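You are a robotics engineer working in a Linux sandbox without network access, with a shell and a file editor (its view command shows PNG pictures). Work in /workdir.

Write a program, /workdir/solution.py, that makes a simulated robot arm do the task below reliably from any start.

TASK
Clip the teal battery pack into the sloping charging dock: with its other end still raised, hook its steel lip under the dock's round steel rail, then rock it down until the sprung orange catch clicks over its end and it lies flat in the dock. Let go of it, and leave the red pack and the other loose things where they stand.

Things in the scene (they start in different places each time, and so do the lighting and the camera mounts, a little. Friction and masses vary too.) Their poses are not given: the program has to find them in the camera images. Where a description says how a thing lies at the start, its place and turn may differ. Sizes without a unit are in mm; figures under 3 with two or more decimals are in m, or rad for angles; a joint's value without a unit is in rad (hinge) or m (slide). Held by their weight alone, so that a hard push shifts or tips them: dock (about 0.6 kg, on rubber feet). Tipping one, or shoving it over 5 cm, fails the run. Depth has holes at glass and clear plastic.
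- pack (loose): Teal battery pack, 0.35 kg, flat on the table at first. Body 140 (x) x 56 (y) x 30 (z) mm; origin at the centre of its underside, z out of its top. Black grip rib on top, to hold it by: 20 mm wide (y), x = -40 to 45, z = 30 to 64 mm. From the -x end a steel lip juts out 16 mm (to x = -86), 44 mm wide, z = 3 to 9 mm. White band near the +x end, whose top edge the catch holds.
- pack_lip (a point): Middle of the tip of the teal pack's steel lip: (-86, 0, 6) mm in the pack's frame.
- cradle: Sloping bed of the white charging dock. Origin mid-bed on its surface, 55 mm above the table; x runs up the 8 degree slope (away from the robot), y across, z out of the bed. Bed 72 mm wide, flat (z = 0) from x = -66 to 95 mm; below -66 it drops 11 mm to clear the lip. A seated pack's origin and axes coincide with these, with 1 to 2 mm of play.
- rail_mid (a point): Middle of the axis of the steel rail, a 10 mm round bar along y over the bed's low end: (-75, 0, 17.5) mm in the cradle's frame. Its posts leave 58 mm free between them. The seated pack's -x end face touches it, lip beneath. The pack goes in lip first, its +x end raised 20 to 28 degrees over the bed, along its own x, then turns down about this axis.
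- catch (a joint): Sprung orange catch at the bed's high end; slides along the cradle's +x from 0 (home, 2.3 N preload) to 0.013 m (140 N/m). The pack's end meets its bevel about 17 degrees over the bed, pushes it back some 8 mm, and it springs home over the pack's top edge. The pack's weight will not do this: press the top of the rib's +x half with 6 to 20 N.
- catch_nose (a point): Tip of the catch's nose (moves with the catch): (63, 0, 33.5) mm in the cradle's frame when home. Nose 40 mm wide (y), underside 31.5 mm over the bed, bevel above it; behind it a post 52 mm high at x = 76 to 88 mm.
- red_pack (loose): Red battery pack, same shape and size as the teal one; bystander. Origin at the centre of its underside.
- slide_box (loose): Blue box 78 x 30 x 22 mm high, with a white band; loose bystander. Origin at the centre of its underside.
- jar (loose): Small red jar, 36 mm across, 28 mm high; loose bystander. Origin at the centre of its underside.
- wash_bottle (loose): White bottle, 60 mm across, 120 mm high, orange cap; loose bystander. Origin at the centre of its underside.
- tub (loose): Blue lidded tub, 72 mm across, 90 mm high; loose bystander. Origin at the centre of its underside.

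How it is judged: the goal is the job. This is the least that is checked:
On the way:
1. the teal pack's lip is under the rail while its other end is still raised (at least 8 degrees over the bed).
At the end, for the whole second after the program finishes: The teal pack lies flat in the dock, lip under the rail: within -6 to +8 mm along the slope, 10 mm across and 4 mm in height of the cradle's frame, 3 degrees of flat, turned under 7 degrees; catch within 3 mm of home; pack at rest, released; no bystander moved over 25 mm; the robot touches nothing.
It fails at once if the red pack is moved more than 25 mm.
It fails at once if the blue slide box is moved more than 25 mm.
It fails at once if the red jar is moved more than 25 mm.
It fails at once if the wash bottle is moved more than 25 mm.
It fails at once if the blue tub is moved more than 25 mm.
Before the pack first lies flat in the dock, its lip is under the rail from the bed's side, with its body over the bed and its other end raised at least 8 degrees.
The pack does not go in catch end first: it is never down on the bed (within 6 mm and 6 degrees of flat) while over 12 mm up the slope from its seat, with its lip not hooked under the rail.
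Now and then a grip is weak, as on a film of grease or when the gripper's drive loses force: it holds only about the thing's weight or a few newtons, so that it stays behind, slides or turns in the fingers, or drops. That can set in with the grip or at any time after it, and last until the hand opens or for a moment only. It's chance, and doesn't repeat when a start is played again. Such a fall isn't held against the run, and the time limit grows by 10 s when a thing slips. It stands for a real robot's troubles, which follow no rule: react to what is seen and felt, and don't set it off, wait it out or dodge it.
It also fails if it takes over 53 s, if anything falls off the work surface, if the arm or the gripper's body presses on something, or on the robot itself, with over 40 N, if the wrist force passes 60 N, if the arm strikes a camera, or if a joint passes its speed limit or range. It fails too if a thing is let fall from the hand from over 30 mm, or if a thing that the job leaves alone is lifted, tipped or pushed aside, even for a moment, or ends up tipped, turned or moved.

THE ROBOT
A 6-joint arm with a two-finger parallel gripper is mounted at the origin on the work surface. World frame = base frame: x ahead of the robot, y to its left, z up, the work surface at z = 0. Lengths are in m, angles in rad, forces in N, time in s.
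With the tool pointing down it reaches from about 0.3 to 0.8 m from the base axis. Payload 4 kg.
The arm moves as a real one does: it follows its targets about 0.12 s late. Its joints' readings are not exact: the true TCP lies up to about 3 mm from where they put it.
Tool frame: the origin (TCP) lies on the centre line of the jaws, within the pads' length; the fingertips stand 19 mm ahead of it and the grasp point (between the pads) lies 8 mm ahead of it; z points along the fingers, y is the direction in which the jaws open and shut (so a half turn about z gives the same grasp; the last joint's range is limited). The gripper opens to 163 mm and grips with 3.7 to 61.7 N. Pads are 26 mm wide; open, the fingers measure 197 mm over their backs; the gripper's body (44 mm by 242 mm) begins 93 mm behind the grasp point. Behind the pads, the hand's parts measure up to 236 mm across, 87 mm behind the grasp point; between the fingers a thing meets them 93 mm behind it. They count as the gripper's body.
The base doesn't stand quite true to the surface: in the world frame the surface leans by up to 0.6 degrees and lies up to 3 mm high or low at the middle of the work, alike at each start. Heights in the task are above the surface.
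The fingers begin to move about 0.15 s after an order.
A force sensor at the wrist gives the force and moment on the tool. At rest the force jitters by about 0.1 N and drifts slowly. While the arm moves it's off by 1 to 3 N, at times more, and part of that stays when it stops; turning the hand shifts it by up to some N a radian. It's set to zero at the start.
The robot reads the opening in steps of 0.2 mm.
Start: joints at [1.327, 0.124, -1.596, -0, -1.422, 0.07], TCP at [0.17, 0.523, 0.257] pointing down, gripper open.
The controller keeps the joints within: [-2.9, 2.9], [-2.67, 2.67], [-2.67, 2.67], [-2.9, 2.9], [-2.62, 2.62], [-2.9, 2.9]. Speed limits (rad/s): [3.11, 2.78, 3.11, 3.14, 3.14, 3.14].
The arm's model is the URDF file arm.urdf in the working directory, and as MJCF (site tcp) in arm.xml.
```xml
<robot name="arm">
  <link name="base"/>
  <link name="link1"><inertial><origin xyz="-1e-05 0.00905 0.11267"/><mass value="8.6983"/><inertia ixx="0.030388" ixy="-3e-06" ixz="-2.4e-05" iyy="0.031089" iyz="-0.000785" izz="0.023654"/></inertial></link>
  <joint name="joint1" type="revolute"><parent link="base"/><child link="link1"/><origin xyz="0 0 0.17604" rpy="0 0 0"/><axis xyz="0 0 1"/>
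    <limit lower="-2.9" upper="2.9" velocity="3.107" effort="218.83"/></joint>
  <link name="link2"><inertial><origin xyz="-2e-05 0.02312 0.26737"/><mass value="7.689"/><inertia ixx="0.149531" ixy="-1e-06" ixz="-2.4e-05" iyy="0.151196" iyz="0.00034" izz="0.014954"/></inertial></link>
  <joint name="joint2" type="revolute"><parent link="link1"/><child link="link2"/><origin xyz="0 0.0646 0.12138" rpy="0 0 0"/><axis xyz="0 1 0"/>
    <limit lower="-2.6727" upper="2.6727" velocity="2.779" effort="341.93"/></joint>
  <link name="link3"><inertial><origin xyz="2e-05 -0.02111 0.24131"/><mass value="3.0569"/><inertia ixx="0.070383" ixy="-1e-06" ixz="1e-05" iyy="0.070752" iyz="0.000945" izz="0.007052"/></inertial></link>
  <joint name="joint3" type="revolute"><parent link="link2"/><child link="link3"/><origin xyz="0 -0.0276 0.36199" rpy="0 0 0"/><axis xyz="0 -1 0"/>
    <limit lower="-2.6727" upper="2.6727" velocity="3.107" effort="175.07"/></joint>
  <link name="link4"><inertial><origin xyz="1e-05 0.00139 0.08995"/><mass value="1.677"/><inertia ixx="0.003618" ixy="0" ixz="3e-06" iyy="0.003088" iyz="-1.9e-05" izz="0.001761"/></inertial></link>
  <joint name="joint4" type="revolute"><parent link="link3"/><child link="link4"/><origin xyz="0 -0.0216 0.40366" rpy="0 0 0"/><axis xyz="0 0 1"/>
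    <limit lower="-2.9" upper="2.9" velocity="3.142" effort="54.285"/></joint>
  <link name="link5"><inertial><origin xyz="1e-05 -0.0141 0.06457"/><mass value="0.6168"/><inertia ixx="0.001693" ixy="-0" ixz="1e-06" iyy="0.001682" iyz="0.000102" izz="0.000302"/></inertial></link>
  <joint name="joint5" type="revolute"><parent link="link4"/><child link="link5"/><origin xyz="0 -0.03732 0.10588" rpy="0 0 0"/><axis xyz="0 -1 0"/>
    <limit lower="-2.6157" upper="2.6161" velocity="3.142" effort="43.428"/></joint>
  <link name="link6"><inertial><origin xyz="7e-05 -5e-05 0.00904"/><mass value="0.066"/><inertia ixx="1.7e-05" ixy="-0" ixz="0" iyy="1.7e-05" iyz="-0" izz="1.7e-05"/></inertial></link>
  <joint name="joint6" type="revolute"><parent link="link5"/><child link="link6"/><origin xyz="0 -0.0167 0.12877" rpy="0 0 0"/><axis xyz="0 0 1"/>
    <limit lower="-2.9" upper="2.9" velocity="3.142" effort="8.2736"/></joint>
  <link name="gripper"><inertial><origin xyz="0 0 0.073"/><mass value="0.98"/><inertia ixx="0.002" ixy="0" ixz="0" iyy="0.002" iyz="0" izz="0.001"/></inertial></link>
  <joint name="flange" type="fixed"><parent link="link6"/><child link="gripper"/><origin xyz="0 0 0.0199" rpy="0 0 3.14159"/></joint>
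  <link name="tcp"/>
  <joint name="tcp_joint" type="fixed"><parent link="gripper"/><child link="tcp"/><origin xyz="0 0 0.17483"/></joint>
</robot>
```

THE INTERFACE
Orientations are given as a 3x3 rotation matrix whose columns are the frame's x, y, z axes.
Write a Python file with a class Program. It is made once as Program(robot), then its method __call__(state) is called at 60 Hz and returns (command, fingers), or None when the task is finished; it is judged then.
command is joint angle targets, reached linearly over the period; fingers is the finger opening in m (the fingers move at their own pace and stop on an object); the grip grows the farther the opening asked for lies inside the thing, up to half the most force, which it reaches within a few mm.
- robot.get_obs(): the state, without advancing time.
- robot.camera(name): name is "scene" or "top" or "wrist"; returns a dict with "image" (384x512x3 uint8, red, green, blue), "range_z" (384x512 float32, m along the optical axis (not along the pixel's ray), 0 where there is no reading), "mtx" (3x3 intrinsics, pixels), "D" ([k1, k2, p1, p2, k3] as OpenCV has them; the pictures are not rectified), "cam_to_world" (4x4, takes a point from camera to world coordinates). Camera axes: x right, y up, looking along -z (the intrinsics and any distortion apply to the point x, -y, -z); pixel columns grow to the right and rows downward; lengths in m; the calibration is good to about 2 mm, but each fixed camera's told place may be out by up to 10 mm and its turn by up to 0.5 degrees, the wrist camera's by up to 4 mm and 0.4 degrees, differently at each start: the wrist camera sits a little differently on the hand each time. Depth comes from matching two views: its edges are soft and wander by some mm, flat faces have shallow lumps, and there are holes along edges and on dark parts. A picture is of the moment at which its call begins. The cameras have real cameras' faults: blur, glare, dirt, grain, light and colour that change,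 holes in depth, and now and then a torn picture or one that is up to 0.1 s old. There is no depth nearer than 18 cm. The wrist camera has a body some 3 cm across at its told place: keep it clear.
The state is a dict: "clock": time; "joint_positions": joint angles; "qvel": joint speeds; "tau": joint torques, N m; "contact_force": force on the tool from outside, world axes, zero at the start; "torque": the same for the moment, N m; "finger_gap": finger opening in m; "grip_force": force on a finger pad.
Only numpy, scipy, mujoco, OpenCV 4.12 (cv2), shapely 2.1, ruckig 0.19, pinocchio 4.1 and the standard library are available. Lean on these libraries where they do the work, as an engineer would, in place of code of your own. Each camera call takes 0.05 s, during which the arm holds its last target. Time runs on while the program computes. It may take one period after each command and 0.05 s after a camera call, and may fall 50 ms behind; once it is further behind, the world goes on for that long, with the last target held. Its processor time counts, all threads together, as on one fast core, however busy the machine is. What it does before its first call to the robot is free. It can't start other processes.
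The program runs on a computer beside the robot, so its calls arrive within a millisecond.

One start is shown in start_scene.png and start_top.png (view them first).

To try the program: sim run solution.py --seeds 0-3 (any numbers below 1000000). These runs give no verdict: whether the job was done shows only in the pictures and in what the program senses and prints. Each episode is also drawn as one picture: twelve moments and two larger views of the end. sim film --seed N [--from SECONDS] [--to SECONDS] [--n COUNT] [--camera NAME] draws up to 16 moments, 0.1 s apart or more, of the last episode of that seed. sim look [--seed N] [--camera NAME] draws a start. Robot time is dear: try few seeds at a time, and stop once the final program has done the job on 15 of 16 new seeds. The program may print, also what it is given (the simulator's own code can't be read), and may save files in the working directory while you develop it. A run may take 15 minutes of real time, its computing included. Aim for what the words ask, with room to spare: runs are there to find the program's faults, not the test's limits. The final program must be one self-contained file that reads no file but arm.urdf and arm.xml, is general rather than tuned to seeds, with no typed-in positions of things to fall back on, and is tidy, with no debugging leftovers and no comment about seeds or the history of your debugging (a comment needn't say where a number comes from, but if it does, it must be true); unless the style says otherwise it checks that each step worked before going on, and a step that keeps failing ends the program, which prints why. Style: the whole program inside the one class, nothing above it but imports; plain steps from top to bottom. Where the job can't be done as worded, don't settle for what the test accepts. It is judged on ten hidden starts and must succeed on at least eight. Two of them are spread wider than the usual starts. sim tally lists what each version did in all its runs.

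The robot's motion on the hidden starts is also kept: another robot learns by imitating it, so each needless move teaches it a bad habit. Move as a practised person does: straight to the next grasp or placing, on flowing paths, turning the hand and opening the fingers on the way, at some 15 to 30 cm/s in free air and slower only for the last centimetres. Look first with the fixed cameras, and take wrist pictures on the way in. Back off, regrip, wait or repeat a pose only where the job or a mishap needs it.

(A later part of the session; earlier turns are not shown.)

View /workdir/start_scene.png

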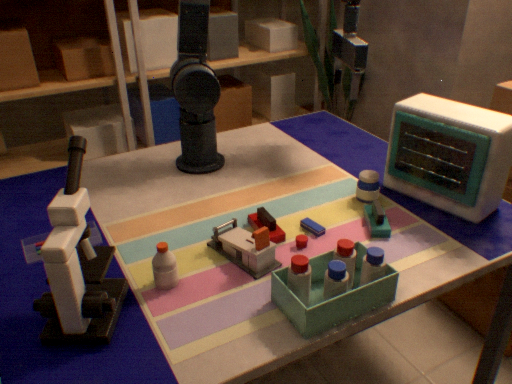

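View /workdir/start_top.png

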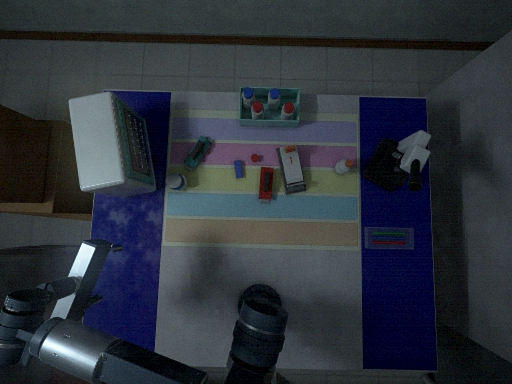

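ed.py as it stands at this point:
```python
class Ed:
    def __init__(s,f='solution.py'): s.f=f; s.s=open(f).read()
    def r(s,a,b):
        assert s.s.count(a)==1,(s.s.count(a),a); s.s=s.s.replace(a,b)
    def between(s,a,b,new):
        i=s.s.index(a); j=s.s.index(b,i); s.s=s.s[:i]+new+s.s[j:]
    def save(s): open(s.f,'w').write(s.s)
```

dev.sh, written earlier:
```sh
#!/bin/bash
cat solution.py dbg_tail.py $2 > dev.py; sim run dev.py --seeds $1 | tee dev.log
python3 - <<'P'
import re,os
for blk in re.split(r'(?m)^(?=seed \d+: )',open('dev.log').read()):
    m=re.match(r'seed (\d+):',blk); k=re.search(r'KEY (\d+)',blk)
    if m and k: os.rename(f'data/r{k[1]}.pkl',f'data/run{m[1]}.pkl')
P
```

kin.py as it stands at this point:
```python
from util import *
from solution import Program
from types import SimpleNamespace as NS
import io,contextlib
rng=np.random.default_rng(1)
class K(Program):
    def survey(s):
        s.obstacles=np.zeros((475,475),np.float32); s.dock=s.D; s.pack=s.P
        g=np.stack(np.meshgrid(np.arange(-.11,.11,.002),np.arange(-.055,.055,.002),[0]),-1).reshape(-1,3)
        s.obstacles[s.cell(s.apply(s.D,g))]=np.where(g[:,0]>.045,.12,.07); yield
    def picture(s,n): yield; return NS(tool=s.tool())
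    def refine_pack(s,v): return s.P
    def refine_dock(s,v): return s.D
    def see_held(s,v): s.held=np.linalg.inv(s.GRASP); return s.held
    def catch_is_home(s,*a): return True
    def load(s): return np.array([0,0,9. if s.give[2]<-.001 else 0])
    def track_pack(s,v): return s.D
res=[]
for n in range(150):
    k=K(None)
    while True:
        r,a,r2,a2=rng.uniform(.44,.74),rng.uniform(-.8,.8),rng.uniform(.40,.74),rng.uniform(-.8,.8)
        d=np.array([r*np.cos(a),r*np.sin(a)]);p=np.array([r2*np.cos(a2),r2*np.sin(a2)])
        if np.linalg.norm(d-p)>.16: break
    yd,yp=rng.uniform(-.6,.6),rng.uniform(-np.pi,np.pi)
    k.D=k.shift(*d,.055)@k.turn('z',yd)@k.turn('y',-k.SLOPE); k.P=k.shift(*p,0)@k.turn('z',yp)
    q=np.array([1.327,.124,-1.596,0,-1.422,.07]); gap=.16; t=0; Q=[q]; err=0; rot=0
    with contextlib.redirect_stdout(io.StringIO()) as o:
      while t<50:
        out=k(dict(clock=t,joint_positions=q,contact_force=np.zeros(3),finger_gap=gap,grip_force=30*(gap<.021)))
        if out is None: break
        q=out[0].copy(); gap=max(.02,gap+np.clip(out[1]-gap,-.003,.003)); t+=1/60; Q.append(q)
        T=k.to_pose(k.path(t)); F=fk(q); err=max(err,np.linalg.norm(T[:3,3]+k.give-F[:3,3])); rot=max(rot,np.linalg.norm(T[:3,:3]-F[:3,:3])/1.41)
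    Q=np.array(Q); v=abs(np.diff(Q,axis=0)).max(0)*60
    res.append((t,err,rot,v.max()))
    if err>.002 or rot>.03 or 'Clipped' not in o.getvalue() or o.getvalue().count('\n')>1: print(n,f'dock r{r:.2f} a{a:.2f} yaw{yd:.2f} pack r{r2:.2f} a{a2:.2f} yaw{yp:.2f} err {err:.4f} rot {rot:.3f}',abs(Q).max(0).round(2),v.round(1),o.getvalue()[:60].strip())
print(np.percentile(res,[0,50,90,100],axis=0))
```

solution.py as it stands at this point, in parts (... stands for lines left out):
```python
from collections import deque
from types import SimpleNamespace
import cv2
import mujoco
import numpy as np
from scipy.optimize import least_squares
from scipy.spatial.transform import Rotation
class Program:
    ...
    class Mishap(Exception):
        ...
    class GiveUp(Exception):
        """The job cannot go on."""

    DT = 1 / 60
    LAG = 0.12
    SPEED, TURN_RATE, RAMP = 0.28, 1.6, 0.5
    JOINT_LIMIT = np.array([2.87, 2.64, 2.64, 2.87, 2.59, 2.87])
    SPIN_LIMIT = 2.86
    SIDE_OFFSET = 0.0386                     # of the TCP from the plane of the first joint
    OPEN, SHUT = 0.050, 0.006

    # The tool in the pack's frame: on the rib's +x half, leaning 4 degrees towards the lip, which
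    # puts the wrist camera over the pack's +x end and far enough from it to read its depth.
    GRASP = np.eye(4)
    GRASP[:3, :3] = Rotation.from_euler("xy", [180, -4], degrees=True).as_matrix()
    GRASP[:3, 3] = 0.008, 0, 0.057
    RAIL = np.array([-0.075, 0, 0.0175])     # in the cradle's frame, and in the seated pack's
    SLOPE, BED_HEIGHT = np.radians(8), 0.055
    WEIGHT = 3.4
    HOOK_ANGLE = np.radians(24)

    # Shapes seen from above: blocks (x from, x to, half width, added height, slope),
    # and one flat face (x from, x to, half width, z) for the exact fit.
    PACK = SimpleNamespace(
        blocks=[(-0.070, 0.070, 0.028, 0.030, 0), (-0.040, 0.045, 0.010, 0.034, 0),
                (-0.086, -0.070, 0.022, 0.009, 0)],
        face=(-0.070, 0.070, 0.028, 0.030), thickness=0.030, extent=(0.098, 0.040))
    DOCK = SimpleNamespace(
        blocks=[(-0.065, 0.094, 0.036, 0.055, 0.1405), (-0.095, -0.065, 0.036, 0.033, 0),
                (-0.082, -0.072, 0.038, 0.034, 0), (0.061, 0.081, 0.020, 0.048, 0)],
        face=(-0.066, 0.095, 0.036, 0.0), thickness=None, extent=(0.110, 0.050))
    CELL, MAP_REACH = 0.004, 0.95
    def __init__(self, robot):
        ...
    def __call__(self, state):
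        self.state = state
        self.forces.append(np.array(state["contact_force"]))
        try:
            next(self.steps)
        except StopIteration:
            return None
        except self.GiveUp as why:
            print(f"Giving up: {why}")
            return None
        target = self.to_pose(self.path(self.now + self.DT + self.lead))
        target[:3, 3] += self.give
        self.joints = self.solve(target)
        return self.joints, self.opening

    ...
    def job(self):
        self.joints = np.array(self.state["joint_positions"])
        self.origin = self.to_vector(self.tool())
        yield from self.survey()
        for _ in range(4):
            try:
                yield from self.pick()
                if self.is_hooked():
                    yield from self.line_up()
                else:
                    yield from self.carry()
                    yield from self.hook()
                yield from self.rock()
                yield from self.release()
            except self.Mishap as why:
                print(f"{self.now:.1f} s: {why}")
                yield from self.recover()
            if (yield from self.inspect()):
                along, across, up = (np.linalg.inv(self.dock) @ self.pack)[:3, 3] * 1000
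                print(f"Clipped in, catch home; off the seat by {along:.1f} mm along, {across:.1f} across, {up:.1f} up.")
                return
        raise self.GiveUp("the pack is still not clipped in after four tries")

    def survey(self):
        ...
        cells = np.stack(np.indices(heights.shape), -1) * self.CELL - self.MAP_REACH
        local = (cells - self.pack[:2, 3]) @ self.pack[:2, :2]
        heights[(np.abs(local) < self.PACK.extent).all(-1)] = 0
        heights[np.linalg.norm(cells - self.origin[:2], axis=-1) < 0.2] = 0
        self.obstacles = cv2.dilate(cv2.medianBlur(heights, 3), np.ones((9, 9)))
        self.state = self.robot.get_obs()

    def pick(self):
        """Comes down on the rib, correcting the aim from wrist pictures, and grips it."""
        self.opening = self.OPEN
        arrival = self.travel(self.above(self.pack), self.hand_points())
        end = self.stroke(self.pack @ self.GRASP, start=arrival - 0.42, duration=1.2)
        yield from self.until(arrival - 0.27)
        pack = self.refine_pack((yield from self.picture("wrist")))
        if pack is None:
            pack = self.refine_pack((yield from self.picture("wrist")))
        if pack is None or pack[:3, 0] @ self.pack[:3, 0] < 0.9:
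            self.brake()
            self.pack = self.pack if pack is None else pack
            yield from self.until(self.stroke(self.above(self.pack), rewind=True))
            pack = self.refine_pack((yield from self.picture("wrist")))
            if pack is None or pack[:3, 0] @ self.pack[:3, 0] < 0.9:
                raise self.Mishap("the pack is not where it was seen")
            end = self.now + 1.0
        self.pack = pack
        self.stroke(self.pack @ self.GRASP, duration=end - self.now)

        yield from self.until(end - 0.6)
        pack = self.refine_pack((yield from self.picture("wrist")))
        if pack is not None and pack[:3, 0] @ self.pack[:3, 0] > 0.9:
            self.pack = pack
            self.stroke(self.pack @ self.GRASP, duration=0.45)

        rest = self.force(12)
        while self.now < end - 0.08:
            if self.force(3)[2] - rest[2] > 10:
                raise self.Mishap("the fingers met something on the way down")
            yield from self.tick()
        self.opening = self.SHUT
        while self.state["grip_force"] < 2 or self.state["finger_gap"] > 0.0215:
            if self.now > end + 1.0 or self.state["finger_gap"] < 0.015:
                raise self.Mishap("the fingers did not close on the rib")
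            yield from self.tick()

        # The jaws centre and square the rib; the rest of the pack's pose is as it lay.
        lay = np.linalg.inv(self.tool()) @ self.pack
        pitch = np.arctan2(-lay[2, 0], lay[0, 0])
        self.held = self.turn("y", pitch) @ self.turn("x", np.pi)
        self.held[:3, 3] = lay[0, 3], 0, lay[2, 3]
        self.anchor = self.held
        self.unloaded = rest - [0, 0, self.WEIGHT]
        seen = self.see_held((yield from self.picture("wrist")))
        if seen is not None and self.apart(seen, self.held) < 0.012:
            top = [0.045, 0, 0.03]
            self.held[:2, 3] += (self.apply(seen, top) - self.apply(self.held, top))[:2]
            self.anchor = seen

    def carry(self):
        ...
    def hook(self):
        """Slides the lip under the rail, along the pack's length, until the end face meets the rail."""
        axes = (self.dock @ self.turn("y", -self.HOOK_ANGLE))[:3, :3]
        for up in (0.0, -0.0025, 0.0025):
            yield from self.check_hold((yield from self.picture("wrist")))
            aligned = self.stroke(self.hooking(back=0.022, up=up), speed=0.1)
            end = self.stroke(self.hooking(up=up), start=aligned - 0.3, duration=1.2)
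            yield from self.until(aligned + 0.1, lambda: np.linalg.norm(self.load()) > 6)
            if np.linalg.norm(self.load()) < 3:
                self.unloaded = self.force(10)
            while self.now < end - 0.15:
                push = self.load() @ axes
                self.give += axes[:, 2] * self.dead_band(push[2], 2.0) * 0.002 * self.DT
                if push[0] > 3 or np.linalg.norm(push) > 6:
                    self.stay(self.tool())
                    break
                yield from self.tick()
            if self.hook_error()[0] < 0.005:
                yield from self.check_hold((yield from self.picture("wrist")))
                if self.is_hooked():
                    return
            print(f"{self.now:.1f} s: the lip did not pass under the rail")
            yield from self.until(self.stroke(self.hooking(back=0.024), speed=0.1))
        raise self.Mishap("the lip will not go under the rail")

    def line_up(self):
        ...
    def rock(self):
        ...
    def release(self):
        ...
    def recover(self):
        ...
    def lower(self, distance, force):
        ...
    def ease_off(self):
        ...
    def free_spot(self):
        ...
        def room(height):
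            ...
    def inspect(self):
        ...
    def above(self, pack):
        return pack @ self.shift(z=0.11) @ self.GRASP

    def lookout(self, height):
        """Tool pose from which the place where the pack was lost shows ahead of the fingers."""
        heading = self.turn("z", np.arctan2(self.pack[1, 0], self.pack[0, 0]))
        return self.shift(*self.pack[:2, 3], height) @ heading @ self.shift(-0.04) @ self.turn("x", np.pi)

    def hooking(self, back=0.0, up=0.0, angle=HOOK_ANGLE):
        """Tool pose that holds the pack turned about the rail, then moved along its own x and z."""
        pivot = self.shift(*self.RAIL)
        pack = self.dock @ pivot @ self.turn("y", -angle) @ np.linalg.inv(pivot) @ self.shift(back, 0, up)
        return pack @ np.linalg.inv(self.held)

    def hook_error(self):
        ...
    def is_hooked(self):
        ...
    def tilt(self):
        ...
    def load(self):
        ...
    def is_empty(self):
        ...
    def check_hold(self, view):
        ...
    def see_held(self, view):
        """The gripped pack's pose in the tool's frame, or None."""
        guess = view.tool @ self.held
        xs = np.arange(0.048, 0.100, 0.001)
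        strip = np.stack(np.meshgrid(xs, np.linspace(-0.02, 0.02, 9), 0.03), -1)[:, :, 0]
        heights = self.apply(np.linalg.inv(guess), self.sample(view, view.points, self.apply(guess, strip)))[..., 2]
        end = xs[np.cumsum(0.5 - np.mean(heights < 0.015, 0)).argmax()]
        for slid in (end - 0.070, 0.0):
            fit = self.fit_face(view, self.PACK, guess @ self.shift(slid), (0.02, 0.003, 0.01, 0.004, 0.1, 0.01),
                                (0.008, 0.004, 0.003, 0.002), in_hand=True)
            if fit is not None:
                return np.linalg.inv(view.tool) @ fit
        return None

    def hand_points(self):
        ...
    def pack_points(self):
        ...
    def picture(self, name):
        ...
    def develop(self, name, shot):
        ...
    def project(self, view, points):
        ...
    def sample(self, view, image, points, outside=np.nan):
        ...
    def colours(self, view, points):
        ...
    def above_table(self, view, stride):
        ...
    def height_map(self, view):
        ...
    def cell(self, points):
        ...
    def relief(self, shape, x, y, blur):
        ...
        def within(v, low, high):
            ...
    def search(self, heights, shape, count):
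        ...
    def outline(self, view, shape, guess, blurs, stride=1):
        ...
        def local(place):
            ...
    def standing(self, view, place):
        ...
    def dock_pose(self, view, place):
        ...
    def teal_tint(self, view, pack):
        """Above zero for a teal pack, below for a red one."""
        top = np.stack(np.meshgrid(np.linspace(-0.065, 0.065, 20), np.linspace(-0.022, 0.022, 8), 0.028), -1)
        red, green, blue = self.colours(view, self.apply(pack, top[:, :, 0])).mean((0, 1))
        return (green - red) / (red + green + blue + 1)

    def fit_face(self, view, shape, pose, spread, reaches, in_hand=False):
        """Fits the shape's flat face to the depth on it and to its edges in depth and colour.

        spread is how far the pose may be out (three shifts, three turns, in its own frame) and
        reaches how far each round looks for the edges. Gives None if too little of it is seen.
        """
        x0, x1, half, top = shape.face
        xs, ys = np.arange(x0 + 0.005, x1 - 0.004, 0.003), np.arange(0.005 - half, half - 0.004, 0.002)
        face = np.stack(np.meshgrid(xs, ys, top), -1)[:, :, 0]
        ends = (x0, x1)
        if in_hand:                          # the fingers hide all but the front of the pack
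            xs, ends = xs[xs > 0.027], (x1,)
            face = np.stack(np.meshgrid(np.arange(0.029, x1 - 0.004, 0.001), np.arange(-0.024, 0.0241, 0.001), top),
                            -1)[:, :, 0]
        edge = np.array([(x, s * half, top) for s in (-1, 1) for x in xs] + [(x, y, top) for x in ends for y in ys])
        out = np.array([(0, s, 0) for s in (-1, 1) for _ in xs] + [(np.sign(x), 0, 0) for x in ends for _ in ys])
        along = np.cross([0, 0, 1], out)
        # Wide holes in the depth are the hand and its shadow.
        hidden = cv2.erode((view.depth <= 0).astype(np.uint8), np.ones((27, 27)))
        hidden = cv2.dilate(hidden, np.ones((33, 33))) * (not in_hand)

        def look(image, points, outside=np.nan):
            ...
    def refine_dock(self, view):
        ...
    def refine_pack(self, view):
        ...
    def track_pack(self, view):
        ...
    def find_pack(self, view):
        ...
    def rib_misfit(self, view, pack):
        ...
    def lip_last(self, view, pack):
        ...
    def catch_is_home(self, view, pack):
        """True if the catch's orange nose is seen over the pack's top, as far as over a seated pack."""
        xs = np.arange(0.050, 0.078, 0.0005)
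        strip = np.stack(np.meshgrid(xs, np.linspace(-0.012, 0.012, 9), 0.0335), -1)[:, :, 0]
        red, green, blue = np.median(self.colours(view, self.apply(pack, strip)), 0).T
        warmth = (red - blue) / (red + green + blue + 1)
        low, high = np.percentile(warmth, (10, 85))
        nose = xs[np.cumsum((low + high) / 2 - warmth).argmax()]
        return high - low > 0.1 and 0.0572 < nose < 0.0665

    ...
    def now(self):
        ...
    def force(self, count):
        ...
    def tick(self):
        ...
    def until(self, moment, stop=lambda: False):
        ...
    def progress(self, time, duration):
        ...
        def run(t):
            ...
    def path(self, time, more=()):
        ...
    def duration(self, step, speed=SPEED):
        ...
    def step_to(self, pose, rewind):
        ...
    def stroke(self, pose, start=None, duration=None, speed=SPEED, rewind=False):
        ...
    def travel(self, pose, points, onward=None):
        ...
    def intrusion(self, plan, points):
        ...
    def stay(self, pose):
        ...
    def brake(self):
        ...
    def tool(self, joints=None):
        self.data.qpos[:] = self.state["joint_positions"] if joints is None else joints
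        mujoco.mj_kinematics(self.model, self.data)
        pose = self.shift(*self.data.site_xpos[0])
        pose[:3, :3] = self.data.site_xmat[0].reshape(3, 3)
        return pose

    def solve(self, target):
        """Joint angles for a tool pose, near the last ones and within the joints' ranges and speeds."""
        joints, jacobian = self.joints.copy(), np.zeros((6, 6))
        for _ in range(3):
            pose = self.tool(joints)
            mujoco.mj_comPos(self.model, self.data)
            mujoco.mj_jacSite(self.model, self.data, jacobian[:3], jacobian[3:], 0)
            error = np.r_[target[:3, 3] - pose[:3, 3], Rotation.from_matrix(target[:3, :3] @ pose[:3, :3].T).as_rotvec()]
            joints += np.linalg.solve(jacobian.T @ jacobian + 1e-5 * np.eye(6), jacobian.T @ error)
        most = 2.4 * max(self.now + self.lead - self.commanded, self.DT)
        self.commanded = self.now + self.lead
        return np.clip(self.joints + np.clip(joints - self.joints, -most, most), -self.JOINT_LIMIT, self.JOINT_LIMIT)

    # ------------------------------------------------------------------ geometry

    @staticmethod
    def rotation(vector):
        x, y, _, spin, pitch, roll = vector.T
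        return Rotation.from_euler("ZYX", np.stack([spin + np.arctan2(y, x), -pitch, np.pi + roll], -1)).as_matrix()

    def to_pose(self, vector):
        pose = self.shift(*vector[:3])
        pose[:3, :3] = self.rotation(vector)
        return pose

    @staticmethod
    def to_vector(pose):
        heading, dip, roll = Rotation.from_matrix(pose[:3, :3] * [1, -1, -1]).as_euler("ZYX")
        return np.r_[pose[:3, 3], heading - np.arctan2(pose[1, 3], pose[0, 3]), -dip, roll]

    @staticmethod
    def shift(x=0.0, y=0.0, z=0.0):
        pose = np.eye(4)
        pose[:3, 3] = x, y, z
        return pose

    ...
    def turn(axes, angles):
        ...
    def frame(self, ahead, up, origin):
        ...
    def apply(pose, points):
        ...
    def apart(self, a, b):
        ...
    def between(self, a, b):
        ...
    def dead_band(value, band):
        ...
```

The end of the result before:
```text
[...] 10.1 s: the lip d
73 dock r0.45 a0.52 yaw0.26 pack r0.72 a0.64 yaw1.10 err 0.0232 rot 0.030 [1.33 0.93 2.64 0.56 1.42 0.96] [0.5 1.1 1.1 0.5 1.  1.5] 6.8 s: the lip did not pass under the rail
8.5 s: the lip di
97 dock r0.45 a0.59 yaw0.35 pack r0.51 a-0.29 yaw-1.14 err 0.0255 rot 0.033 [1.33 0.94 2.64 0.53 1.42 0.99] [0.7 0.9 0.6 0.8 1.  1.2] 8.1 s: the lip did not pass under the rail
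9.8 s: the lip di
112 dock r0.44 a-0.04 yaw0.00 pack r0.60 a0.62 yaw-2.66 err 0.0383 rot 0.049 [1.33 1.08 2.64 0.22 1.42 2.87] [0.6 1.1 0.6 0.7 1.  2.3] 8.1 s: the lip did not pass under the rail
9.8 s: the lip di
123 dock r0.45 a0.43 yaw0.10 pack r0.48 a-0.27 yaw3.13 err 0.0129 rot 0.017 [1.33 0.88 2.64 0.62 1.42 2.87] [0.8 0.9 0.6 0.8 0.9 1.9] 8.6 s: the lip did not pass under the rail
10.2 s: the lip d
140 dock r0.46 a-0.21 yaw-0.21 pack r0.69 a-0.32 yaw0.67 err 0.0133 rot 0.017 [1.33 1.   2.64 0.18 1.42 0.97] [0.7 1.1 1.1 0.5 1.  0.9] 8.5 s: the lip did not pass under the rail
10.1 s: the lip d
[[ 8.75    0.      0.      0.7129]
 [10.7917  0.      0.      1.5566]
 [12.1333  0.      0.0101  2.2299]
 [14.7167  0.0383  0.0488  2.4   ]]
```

```bash
cd /workdir; python3 - <<'E'
from ed import Ed
e=Ed()
e.between("    # The tool in the pack's frame","    RAIL =",'''    # Grips on the rib's +x half: (x on the pack, lean towards the lip, hooking angle), in m and degrees.
    # The first puts the wrist camera right over the pack's end; the second spares the elbow at a near dock.
    GRIPS = [(0.008, 4, 24), (0.022, 0, 22)]
    GRIP_HEIGHT = 0.057
''')
e.r("    HOOK_ANGLE = np.radians(24)\n","")
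e.s=e.s.replace("self.GRASP","self.grasp").replace("self.HOOK_ANGLE","self.hook_angle")
e.r("angle=HOOK_ANGLE):","angle=None):")
e.r('''        pivot = self.shift(*self.RAIL)
''','''        pivot, angle = self.shift(*self.RAIL), self.hook_angle if angle is None else angle
''')
e.r("return pack @ np.linalg.inv(self.held)","return pack @ (self.grasp if self.held is None else np.linalg.inv(self.held))")
e.r('''        yield from self.survey()
''','''        yield from self.survey()
        self.choose_grip()
''')
e.r('''    def pick(self):''','''    def choose_grip(self):
        """Takes the first grip with which the elbow can fold far enough to hook the lip."""
        for x, lean, angle in self.GRIPS:
            self.grasp = self.shift(x, 0, self.GRIP_HEIGHT) @ self.turn("xy", [np.pi, -np.radians(lean)])
            self.hook_angle = np.radians(angle)
            start = np.r_[np.arctan2(self.dock[1, 3], self.dock[0, 3]), self.joints[1:]]
            if abs(self.solve(self.hooking(back=-0.012), start, 20)[2]) < self.JOINT_LIMIT[2]:
                return

    def pick(self):''')
e.r('''        self.joints = self.solve(target)
''','''        most = self.JOINT_SPEED * max(self.now + self.lead - self.commanded, self.DT)
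        step = np.clip(self.solve(target, self.joints, 3) - self.joints, -most, most)
        self.joints = np.clip(self.joints + step, -self.JOINT_LIMIT, self.JOINT_LIMIT)
        self.commanded = self.now + self.lead
''')
e.r("    SPIN_LIMIT = 2.86\n","    JOINT_SPEED, SPIN_LIMIT = 2.4, 2.86\n")
e.between("    def solve(self, target):","    # ------------------------------------------------------------------ geometry",'''    def solve(self, target, joints, rounds):
        """Joint angles for a tool pose, near the given ones."""
        jacobian = np.zeros((6, 6))
        for _ in range(rounds):
            pose = self.tool(joints)
            mujoco.mj_comPos(self.model, self.data)
            mujoco.mj_jacSite(self.model, self.data, jacobian[:3], jacobian[3:], 0)
            twist = Rotation.from_matrix(target[:3, :3] @ pose[:3, :3].T).as_rotvec()
            error = np.r_[target[:3, 3] - pose[:3, 3], twist]
            step = np.linalg.solve(jacobian.T @ jacobian + 1e-5 * np.eye(6), jacobian.T @ error)
            joints = joints + np.clip(step, -0.3, 0.3)
        return joints

''')
e.r('''            xs, ends = xs[xs > 0.027], (x1,)
            face = np.stack(np.meshgrid(np.arange(0.029, x1 - 0.004, 0.001), np.arange(-0.024, 0.0241, 0.001), top),
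                            -1)[:, :, 0]
''','''            front = self.grasp[0, 3] + 0.020
            xs, ends = np.linspace(front, x1 - 0.004, 13), (x1,)
            face = self.grid(np.arange(front, x1 - 0.004, 0.001), np.linspace(-0.024, 0.024, 49), top)
''')
e.r("np.stack(np.meshgrid(xs, ys, top), -1)[:, :, 0]","self.grid(xs, ys, top)")
e.r("np.stack(np.meshgrid(xs, np.linspace(-0.02, 0.02, 9), 0.03), -1)[:, :, 0]","self.grid(xs, np.linspace(-0.02, 0.02, 9), 0.03)")
e.r("np.stack(np.meshgrid(xs, np.linspace(-0.012, 0.012, 9), 0.0335), -1)[:, :, 0]","self.grid(xs, np.linspace(-0.012, 0.012, 9), 0.0335)")
e.r("np.stack(np.meshgrid(np.linspace(-0.065, 0.065, 20), np.linspace(-0.022, 0.022, 8), 0.028), -1)","self.grid(np.linspace(-0.065, 0.065, 20), np.linspace(-0.022, 0.022, 8), 0.028)")
e.r("top[:, :, 0]))","top))")
e.r('''    @staticmethod
    def apply(''','''    @staticmethod
    def grid(xs, ys, z):
        return np.stack(np.meshgrid(xs, ys, z), -1)[:, :, 0]

    @staticmethod
    def apply(''')
e.save()
E
sed -i 's/s.GRASP/s.grasp/; s/rng.uniform(.44,.74)/rng.uniform(.42,.60)/' kin.py; OMP_NUM_THREADS=1 python3 kin.py | cut -c1-150 | grep -v '^[0-9.]* s:'
cat > i3.py <<'E'

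class Program(Program):
    """dev only: near-dock grip, and the worst misalignment at the last joint's limit"""
    GRIPS=Base.GRIPS[1:]; SPIN_LIMIT=2.74
E
./dev.sh 7 i3.py | grep -v -e gap -e drawn
cat > i4.py <<'E'

class Program(Program):
    """dev only: near-dock grip, and the fixed camera got the lip end wrong"""
    GRIPS=Base.GRIPS[1:]
    def survey(s):
        yield from super().survey(); s.pack=s.pack@s.turn('z',np.pi)
E
./dev.sh 5 i4.py | grep -v -e gap -e drawn
```

```text
[[ 8.7167  0.      0.      0.705 ]
 [10.6917  0.      0.      1.5428]
 [11.9167  0.      0.0046  2.2407]
 [13.3667  0.      0.0153  2.4   ]]
seed 7: ran (12.5 s, 0.13 s of it while the program computed)
  peaks (forces smoothed over 0.04 s; joint_speed as a share of its limit): {'wrist_N': 14.97, 'joint_speed': 0.59}
  printed:
    [2.78] pack 445.8 -14.9 4.0 -171.0 0.1 -0.5
    [3.23] pack 444.8 -15.1 3.9 -169.9 0.1 -0.4
    [4.10] held 18.2 -2.1 57.6 -0.1 0.3 -0.0 | was 20.7 -0.0 57.3 -0.0 -0.0 0.0
    [4.57] held 18.6 -2.0 57.2 -0.0 -0.2 0.0 | was 18.0 -2.2 57.3 -0.0 -0.0 0.0
    [5.03] held 18.3 -2.1 57.0 -0.0 -0.6 -0.0 | was 18.0 -2.2 57.3 -0.0 -0.0 0.0
    [5.50] held 18.1 -2.2 56.9 -0.0 -0.8 0.0 | was 18.0 -2.2 57.3 -0.0 -0.0 0.0
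    [6.03] dock 613.6 -158.3 57.5 -7.6 -7.5 0.2 | tool y 112
    [6.18] dock 613.7 -158.6 57.7 -7.3 -7.5 0.3 | tool y 109
    [6.20] held 18.5 -1.8 57.1 -0.0 -0.4 0.0 | was 18.0 -2.2 57.3 -0.0 -0.0 0.0
    [6.63] held 18.2 -2.1 57.0 -0.0 -0.6 0.0 | was 18.0 -2.2 57.3 -0.0 -0.0 0.0
    [8.18] held 18.3 -2.1 57.7 -0.0 0.5 0.0 | was 18.0 -2.2 57.3 -0.0 -0.0 0.0
    [8.18] hook err [0.5 0.  0.  0. ]
    [10.20] catch True -0.2 0.0 0.3 0.0 0.3 -0.0
    [11.20] track (dock frame) -0.1 -0.3 0.4 0.2 0.1 0.1
    [11.20] catch True -0.1 -0.3 0.4 0.2 0.1 0.1
    Clipped in, catch home; off the seat by -0.1 mm along, -0.3 across, 0.4 up.
    KEY 4813200429
1 run
seed 5: ran (14.84 s, 0.12 s of it while the program computed)
  peaks (forces smoothed over 0.04 s; joint_speed as a share of its limit): {'wrist_N': 9.59, 'joint_speed': 0.54}
  printed:
    [2.12] pack 536.0 303.6 1.5 -73.4 0.3 -0.2
    [4.62] pack 537.2 299.5 1.6 -74.0 0.3 -0.2
    [5.09] pack 537.1 299.2 1.5 -74.2 0.3 -0.2
    [5.97] held 22.1 0.5 57.1 0.0 -0.1 -0.0 | was 22.0 -0.0 57.1 0.0 0.0 0.0
    [6.44] held 21.9 0.2 56.8 -0.0 -0.5 0.0 | was 22.1 0.5 57.1 0.0 0.0 0.0
    [6.91] held 22.2 0.2 56.7 -0.0 -0.7 -0.0 | was 22.1 0.5 57.1 0.0 0.0 0.0
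    [7.38] held 22.1 0.3 57.0 -0.0 -0.4 -0.0 | was 22.1 0.5 57.1 0.0 0.0 0.0
    [7.84] held 21.7 0.1 56.7 -0.0 -0.7 -0.0 | was 22.1 0.5 57.1 0.0 0.0 0.0
    [8.12] dock 580.5 -261.7 55.3 -5.9 -7.8 0.3 | tool y 141
    [8.28] dock 580.8 -261.8 55.5 -5.9 -7.8 0.4 | tool y 114
    [8.29] held 21.7 0.4 56.7 -0.0 -0.8 0.0 | was 22.1 0.5 57.1 0.0 0.0 0.0
    [8.71] held 21.8 0.3 56.8 0.0 -0.5 0.0 | was 22.1 0.5 57.1 0.0 0.0 0.0
    [10.41] held 21.7 0.3 56.7 -0.0 -0.6 -0.0 | was 22.1 0.5 57.1 0.0 0.0 0.0
    [10.41] hook err [ 0.8 -0.   0.   0.4]
    [12.54] catch True -0.6 0.1 -0.3 0.0 0.3 0.0
    [13.54] track (dock frame) -1.0 0.5 -0.3 -0.2 -0.1 0.3
    [13.54] catch True -1.0 0.5 -0.3 -0.2 -0.1 0.3
    Clipped in, catch home; off the seat by -1.0 mm along, 0.5 across, -0.3 up.
    KEY 4828421792
1 run
```

```bash
cd /workdir; sed -n 1,430p solution.py; awk 'length>120{print FILENAME": "FNR}' solution.py; wc -l solution.py
```

```text
from collections import deque
from types import SimpleNamespace

import cv2
import mujoco
import numpy as np
from scipy.optimize import least_squares
from scipy.spatial.transform import Rotation


class Program:
    """Clips the teal battery pack into the charging dock.

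    The job is one generator, job(), that yields once per control period. Things have 4x4 poses.
    The hand's path is a sum of overlapping smooth strokes in (x, y, z, spin, pitch, roll), where
    spin is the hand's heading less its bearing from the base: about what the last joint turns.
    """

    class Mishap(Exception):
        """A step did not work; the job goes on from where the pack then is."""

    class GiveUp(Exception):
        """The job cannot go on."""

    DT = 1 / 60
    LAG = 0.12
    SPEED, TURN_RATE, RAMP = 0.28, 1.6, 0.5
    JOINT_LIMIT = np.array([2.87, 2.64, 2.64, 2.87, 2.59, 2.87])
    JOINT_SPEED, SPIN_LIMIT = 2.4, 2.86
    SIDE_OFFSET = 0.0386                     # of the TCP from the plane of the first joint
    OPEN, SHUT = 0.050, 0.006

    # Grips on the rib's +x half: (x on the pack, lean towards the lip, hooking angle), in m and degrees.
    # The first puts the wrist camera right over the pack's end; the second spares the elbow at a near dock.
    GRIPS = [(0.008, 4, 24), (0.022, 0, 22)]
    GRIP_HEIGHT = 0.057
    RAIL = np.array([-0.075, 0, 0.0175])     # in the cradle's frame, and in the seated pack's
    SLOPE, BED_HEIGHT = np.radians(8), 0.055
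    WEIGHT = 3.4

    # Shapes seen from above: blocks (x from, x to, half width, added height, slope),
    # and one flat face (x from, x to, half width, z) for the exact fit.
    PACK = SimpleNamespace(
        blocks=[(-0.070, 0.070, 0.028, 0.030, 0), (-0.040, 0.045, 0.010, 0.034, 0),
                (-0.086, -0.070, 0.022, 0.009, 0)],
        face=(-0.070, 0.070, 0.028, 0.030), thickness=0.030, extent=(0.098, 0.040))
    DOCK = SimpleNamespace(
        blocks=[(-0.065, 0.094, 0.036, 0.055, 0.1405), (-0.095, -0.065, 0.036, 0.033, 0),
                (-0.082, -0.072, 0.038, 0.034, 0), (0.061, 0.081, 0.020, 0.048, 0)],
        face=(-0.066, 0.095, 0.036, 0.0), thickness=None, extent=(0.110, 0.050))
    CELL, MAP_REACH = 0.004, 0.95

    def __init__(self, robot):
        self.model = mujoco.MjModel.from_xml_path("arm.xml")
        self.data = mujoco.MjData(self.model)
        self.robot = robot
        self.rays = {}
        self.mount = None                    # the tool in the wrist camera's frame
        self.forces = deque(maxlen=12)
        self.strokes = []
        self.give = np.zeros(3)              # offset by which the hand yields to contact
        self.lead = 0.0
        self.commanded = 0.0                 # the moment for which the last target was set
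        self.opening = self.OPEN
        self.held = None                     # the pack in the tool's frame, while it is gripped
        self.unloaded = np.zeros(3)          # the wrist's reading with the pack hanging free
        self.steps = self.job()

    def __call__(self, state):
        self.state = state
        self.forces.append(np.array(state["contact_force"]))
        try:
            next(self.steps)
        except StopIteration:
            return None
        except self.GiveUp as why:
            print(f"Giving up: {why}")
            return None
        target = self.to_pose(self.path(self.now + self.DT + self.lead))
        target[:3, 3] += self.give
        most = self.JOINT_SPEED * max(self.now + self.lead - self.commanded, self.DT)
        step = np.clip(self.solve(target, self.joints, 3) - self.joints, -most, most)
        self.joints = np.clip(self.joints + step, -self.JOINT_LIMIT, self.JOINT_LIMIT)
        self.commanded = self.now + self.lead
        return self.joints, self.opening

    # ------------------------------------------------------------------ the job

    def job(self):
        self.joints = np.array(self.state["joint_positions"])
        self.origin = self.to_vector(self.tool())
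        yield from self.survey()
        self.choose_grip()
        for _ in range(4):
            try:
                yield from self.pick()
                if self.is_hooked():
                    yield from self.line_up()
                else:
                    yield from self.carry()
                    yield from self.hook()
                yield from self.rock()
                yield from self.release()
            except self.Mishap as why:
                print(f"{self.now:.1f} s: {why}")
                yield from self.recover()
            if (yield from self.inspect()):
                along, across, up = (np.linalg.inv(self.dock) @ self.pack)[:3, 3] * 1000
                print(f"Clipped in, catch home; off the seat by {along:.1f} mm along, {across:.1f} across, {up:.1f} up.")
                return
        raise self.GiveUp("the pack is still not clipped in after four tries")

    def survey(self):
        """Finds the dock, the teal pack and whatever stands in the way, with the fixed cameras."""
        yield from self.picture("wrist")     # taken at rest, it gives the camera's place on the hand
        for name in ("top", "top", "scene", "top"):
            view = yield from self.picture(name)
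            heights = self.height_map(view)
            docks = self.search(heights, self.DOCK, 1)
            packs = self.search(heights, self.PACK, 2)
            if not docks or not packs:
                continue
            views = [view, (yield from self.picture("scene"))]
            tints = [sum(self.teal_tint(v, self.standing(view, p)) for v in views) for p in packs]
            if max(tints) > 0:
                break
        else:
            raise self.GiveUp("the dock and the teal pack are not both to be seen")

        self.dock = self.dock_pose(view, self.outline(view, self.DOCK, docks[0], (0.007, 0.003))[0])
        fits = [self.outline(view, self.PACK, packs[np.argmax(tints)] + [0, 0, turn], (0.007, 0.003))
                for turn in (0, np.pi)]
        self.pack = self.standing(view, min(fits, key=lambda fit: fit[1])[0])

        heights = np.nan_to_num(heights)
        cells = np.stack(np.indices(heights.shape), -1) * self.CELL - self.MAP_REACH
        local = (cells - self.pack[:2, 3]) @ self.pack[:2, :2]
        heights[(np.abs(local) < self.PACK.extent).all(-1)] = 0
        heights[np.linalg.norm(cells - self.origin[:2], axis=-1) < 0.2] = 0
        self.obstacles = cv2.dilate(cv2.medianBlur(heights, 3), np.ones((9, 9)))
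        self.state = self.robot.get_obs()

    def choose_grip(self):
        """Takes the first grip with which the elbow can fold far enough to hook the lip."""
        for x, lean, angle in self.GRIPS:
            self.grasp = self.shift(x, 0, self.GRIP_HEIGHT) @ self.turn("xy", [np.pi, -np.radians(lean)])
            self.hook_angle = np.radians(angle)
            start = np.r_[np.arctan2(self.dock[1, 3], self.dock[0, 3]), self.joints[1:]]
            if abs(self.solve(self.hooking(back=-0.012), start, 20)[2]) < self.JOINT_LIMIT[2]:
                return

    def pick(self):
        """Comes down on the rib, correcting the aim from wrist pictures, and grips it."""
        self.opening = self.OPEN
        arrival = self.travel(self.above(self.pack), self.hand_points())
        end = self.stroke(self.pack @ self.grasp, start=arrival - 0.42, duration=1.2)
        yield from self.until(arrival - 0.27)
        pack = self.refine_pack((yield from self.picture("wrist")))
        if pack is None:
            pack = self.refine_pack((yield from self.picture("wrist")))
        if pack is None or pack[:3, 0] @ self.pack[:3, 0] < 0.9:
            self.brake()
            self.pack = self.pack if pack is None else pack
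            yield from self.until(self.stroke(self.above(self.pack), rewind=True))
            pack = self.refine_pack((yield from self.picture("wrist")))
            if pack is None or pack[:3, 0] @ self.pack[:3, 0] < 0.9:
                raise self.Mishap("the pack is not where it was seen")
            end = self.now + 1.0
        self.pack = pack
        self.stroke(self.pack @ self.grasp, duration=end - self.now)

        yield from self.until(end - 0.6)
        pack = self.refine_pack((yield from self.picture("wrist")))
        if pack is not None and pack[:3, 0] @ self.pack[:3, 0] > 0.9:
            self.pack = pack
            self.stroke(self.pack @ self.grasp, duration=0.45)

        rest = self.force(12)
        while self.now < end - 0.08:
            if self.force(3)[2] - rest[2] > 10:
                raise self.Mishap("the fingers met something on the way down")
            yield from self.tick()
        self.opening = self.SHUT
        while self.state["grip_force"] < 2 or self.state["finger_gap"] > 0.0215:
            if self.now > end + 1.0 or self.state["finger_gap"] < 0.015:
                raise self.Mishap("the fingers did not close on the rib")
            yield from self.tick()

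        # The jaws centre and square the rib; the rest of the pack's pose is as it lay.
        lay = np.linalg.inv(self.tool()) @ self.pack
        pitch = np.arctan2(-lay[2, 0], lay[0, 0])
        self.held = self.turn("y", pitch) @ self.turn("x", np.pi)
        self.held[:3, 3] = lay[0, 3], 0, lay[2, 3]
        self.anchor = self.held
        self.unloaded = rest - [0, 0, self.WEIGHT]
        seen = self.see_held((yield from self.picture("wrist")))
        if seen is not None and self.apart(seen, self.held) < 0.012:
            top = [0.045, 0, 0.03]
            self.held[:2, 3] += (self.apply(seen, top) - self.apply(self.held, top))[:2]
            self.anchor = seen

    def carry(self):
        """Carries the pack in from the side of the dock, measuring the dock as it comes into view."""
        side = np.sign((np.linalg.inv(self.dock) @ self.tool())[1, 3])
        beside = self.dock @ self.shift(-0.020, 0.108 * side, 0.135) @ self.turn("y", -0.2) @ self.turn("x", np.pi)
        entry = self.hooking(back=0.040, up=0.012)
        end = self.travel(beside, np.vstack([self.hand_points(), self.pack_points()]), onward=entry)
        beside[2, 3] = entry[2, 3] = self.path(np.inf)[2]
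        self.stroke(entry, start=end - 0.33, duration=1.05)
        while self.now < end - 0.85:
            yield from self.until(self.now + 0.4)
            yield from self.check_hold((yield from self.picture("wrist")))

        seen = []
        for moment in (-0.27, -0.12, 0.03, None, None, None):
            if moment is None:
                yield from self.until(self.stroke(beside) + self.LAG)
            else:
                yield from self.until(end + moment)
            view = yield from self.picture("wrist")
            dock = self.refine_dock(view)
            if dock is None:
                continue
            # A torn or blurred picture can mislead: two have to agree.
            twin = [other for other in seen if self.apart(dock, other) < 0.0025]
            if twin:
                self.dock = self.between(dock, twin[-1])
                break
            seen.append(dock)
        else:
            raise self.Mishap("the dock could not be measured")
        yield from self.tick()
        yield from self.check_hold(view)
        entry = self.hooking(back=0.040, up=0.012)
        entry[2, 3] = max(entry[2, 3], beside[2, 3])
        arrival = max(end + 0.72, self.now + (0.6 if moment is not None else 1.0))
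        self.stroke(entry, duration=arrival - self.now)
        yield from self.until(arrival - 0.4)

    def hook(self):
        """Slides the lip under the rail, along the pack's length, until the end face meets the rail."""
        axes = (self.dock @ self.turn("y", -self.hook_angle))[:3, :3]
        for up in (0.0, -0.0025, 0.0025):
            yield from self.check_hold((yield from self.picture("wrist")))
            aligned = self.stroke(self.hooking(back=0.022, up=up), speed=0.1)
            end = self.stroke(self.hooking(up=up), start=aligned - 0.3, duration=1.2)
            yield from self.until(aligned + 0.1, lambda: np.linalg.norm(self.load()) > 6)
            if np.linalg.norm(self.load()) < 3:
                self.unloaded = self.force(10)
            while self.now < end - 0.15:
                push = self.load() @ axes
                self.give += axes[:, 2] * self.dead_band(push[2], 2.0) * 0.002 * self.DT
                if push[0] > 3 or np.linalg.norm(push) > 6:
                    self.stay(self.tool())
                    break
                yield from self.tick()
            if self.hook_error()[0] < 0.005:
                yield from self.check_hold((yield from self.picture("wrist")))
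                if self.is_hooked():
                    return
            print(f"{self.now:.1f} s: the lip did not pass under the rail")
            yield from self.until(self.stroke(self.hooking(back=0.024), speed=0.1))
        raise self.Mishap("the lip will not go under the rail")

    def line_up(self):
        """Squares a pack that was gripped lying in the dock, and feels for the rail with its end face."""
        along = self.dock[:3, 0]
        end = self.stroke(self.hooking(back=-0.006, angle=self.tilt()), speed=0.012)
        yield from self.until(self.now + 0.3)
        yield from self.until(end, lambda: self.load() @ along > 3.5 or np.linalg.norm(self.load()) > 15)
        self.stay(self.tool())
        if self.hook_error()[0] > 0.008:
            yield from self.hook()

    def rock(self):
        """Turns the pack down about the rail and presses until the catch has sprung home."""
        along, _, normal = self.dock[:3, :3].T
        angle = self.tilt()
        offset = self.path(np.inf)[:3] + self.give - self.hooking(angle=angle)[:3, 3]
        slide = offset @ along
        offset -= slide * along
        begin, duration = self.now, 0.5 + abs(angle) / 0.42
        while self.now < begin + duration:
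            if self.load() @ normal > 18:
                self.stay(self.tool())
                raise self.Mishap("the pack will not turn down")
            share = self.progress(self.now - begin, duration)
            slide = np.clip(slide + self.dead_band(self.load() @ along, 2.0) * 0.001 * self.DT, -0.007, 0.005)
            # The turn ends just clear of the bed, catch end lowest, so that the press bears on that end.
            pose = self.hooking(angle=(1 - share) * angle - share * 0.005)
            pose[:3, 3] += slide * along + min(2 * share, 1) * 0.0014 * normal + (1 - share) * offset
            self.stay(pose)
            yield from self.tick()

        for press in (8, 14):
            while self.load() @ normal < press and self.give @ normal > -0.016:
                # More than a few millimetres means the pads are sliding down the rib.
                self.give -= normal * (0.004 if self.give @ normal > -0.004 else 0.008) * self.DT
                yield from self.tick()
            view = yield from self.picture("wrist")
            if self.catch_is_home(view, view.tool @ self.held):
                break
        else:
            raise self.Mishap("the catch has not clicked over the pack")
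        if self.hook_error()[2] < -0.004:
            yield from self.ease_off()

    def release(self):
        """Opens the fingers and draws the hand back along them."""
        if self.held is not None:
            self.pack = self.tool() @ self.held
        self.held = None
        self.opening = self.OPEN
        self.stroke(self.tool(), duration=0.25)
        yield from self.until(self.now + 1.0, lambda: self.state["finger_gap"] > 0.024)
        yield from self.until(self.stroke(self.tool() @ self.shift(z=-0.09)))

    # ------------------------------------------------------------------ mishaps and the last look

    def recover(self):
        """Gets the hand free after a mishap; a pack that is still held is set down first."""
        self.brake()
        if self.held is None:
            yield from self.until(self.now + 0.25)
            yield from self.release()
            return
        try:
            yield from self.until(self.now + 0.2)
            back, across, up, _ = self.hook_error()
            if abs(back) < 0.035 and abs(across) < 0.012 and abs(up) < 0.02:      # over the bed, which will bear it
                yield from self.lower(0.015, 4)
            else:
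                spot = self.free_spot()
                points = np.vstack([self.hand_points(), self.pack_points() + [0, 0, 0.02]])
                yield from self.until(self.travel(self.above(spot), points) - 0.3)
                yield from self.until(self.stroke(spot @ self.shift(z=0.035) @ self.grasp, speed=0.2))
                yield from self.lower(0.042, 12)
            yield from self.ease_off()
            yield from self.release()
        except self.Mishap:                  # the fingers are empty: go and see where it fell
            self.pack, self.held = self.tool() @ self.held, None
            self.opening = self.OPEN
            self.brake()
            yield from self.until(self.stroke(self.lookout(0.20)))

    def lower(self, distance, force):
        """Lowers the pack slowly until something bears it."""
        end = self.stroke(self.shift(z=-distance) @ self.to_pose(self.path(np.inf)), speed=0.02)
        yield from self.until(end, lambda: self.load()[2] > force)
        self.stay(self.tool())

    def ease_off(self):
        """Takes the load off fingertips that rest on the pack: as they opened, they would drag it askew."""
        self.stay(self.tool())
        end = self.stroke(self.tool() @ self.shift(z=-0.006), speed=0.01)
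        yield from self.until(end, lambda: self.load()[2] < self.WEIGHT + 1.5)
        self.stay(self.tool())

    def free_spot(self):
        """The nearest place on the table with room for the pack and the hand, at the hand's present spin."""
        def room(height):
            return cv2.distanceTransform((self.obstacles < height).astype(np.uint8), cv2.DIST_L2, 3) * self.CELL

        here = self.path(np.inf)
        cells = np.argwhere((room(0.014) > 0.095) & (room(0.11) > 0.13)) * self.CELL - self.MAP_REACH
        cells = cells[np.abs(np.linalg.norm(cells, axis=1) - 0.53) < 0.17]
        x, y = cells[np.linalg.norm(cells - here[:2], axis=1).argmin()]
        return self.shift(x, y, self.dock[2, 3] - self.BED_HEIGHT) @ self.turn("z", here[3] + np.arctan2(y, x))

    def inspect(self):
        """Looks where the pack lies now; true if it is clipped in."""
        found = False
        for height in (None, None, 0.30, None, None):
            if height and found:
                break
            if height:
                yield from self.until(self.stroke(self.lookout(height)))
            view = yield from self.picture("wrist")
            pack = self.track_pack(view)
            if pack is None:
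                continue
            self.pack, found = pack, True
            seat = np.linalg.inv(self.dock) @ pack
            if (seat[2, 2] < np.cos(np.radians(2.5)) or seat[1, 1] < np.cos(np.radians(4.5))
                    or np.any(np.abs(seat[:3, 3]) > [0.012, 0.007, 0.004])):
                break
            if self.catch_is_home(view, pack):
                return True
        if not found:
            raise self.GiveUp("the pack is not to be seen lying rib up")
        return False

    # ------------------------------------------------------------------ the pack in the hand

    def above(self, pack):
        return pack @ self.shift(z=0.11) @ self.grasp

    def lookout(self, height):
        """Tool pose from which the place where the pack was lost shows ahead of the fingers."""
        heading = self.turn("z", np.arctan2(self.pack[1, 0], self.pack[0, 0]))
        return self.shift(*self.pack[:2, 3], height) @ heading @ self.shift(-0.04) @ self.turn("x", np.pi)

    def hooking(self, back=0.0, up=0.0, angle=None):
        """Tool pose that holds the pack turned about the rail, then moved along its own x and z."""
        pivot, angle = self.shift(*self.RAIL), self.hook_angle if angle is None else angle
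        pack = self.dock @ pivot @ self.turn("y", -angle) @ np.linalg.inv(pivot) @ self.shift(back, 0, up)
        return pack @ (self.grasp if self.held is None else np.linalg.inv(self.held))

    def hook_error(self):
        """How far the pack is from hooked: shifts along its own axes, and its turn out of line."""
        pack = self.pack if self.held is None else self.tool() @ self.held
        dock = np.linalg.inv(pack) @ self.dock
        return np.r_[self.RAIL - self.apply(dock, self.RAIL), np.arccos(min(dock[1, 1], 1))]

    def is_hooked(self):
        back, across, up, skew = self.hook_error()
        return -0.008 < back < 0.018 and abs(across) < 0.012 and abs(up) < 0.008 and skew < 0.25

    def tilt(self):
        """The held pack's angle over the bed."""
        return np.arcsin((self.tool() @ self.held)[:3, 0] @ self.dock[:3, 2])

    def load(self):
        """The force on the held pack other than its weight."""
        return self.force(3) - self.unloaded

    def is_empty(self):
        return self.state["finger_gap"] < 0.015

    def check_hold(self, view):
solution.py: 109
solution.py: 733
964 solution.py
```

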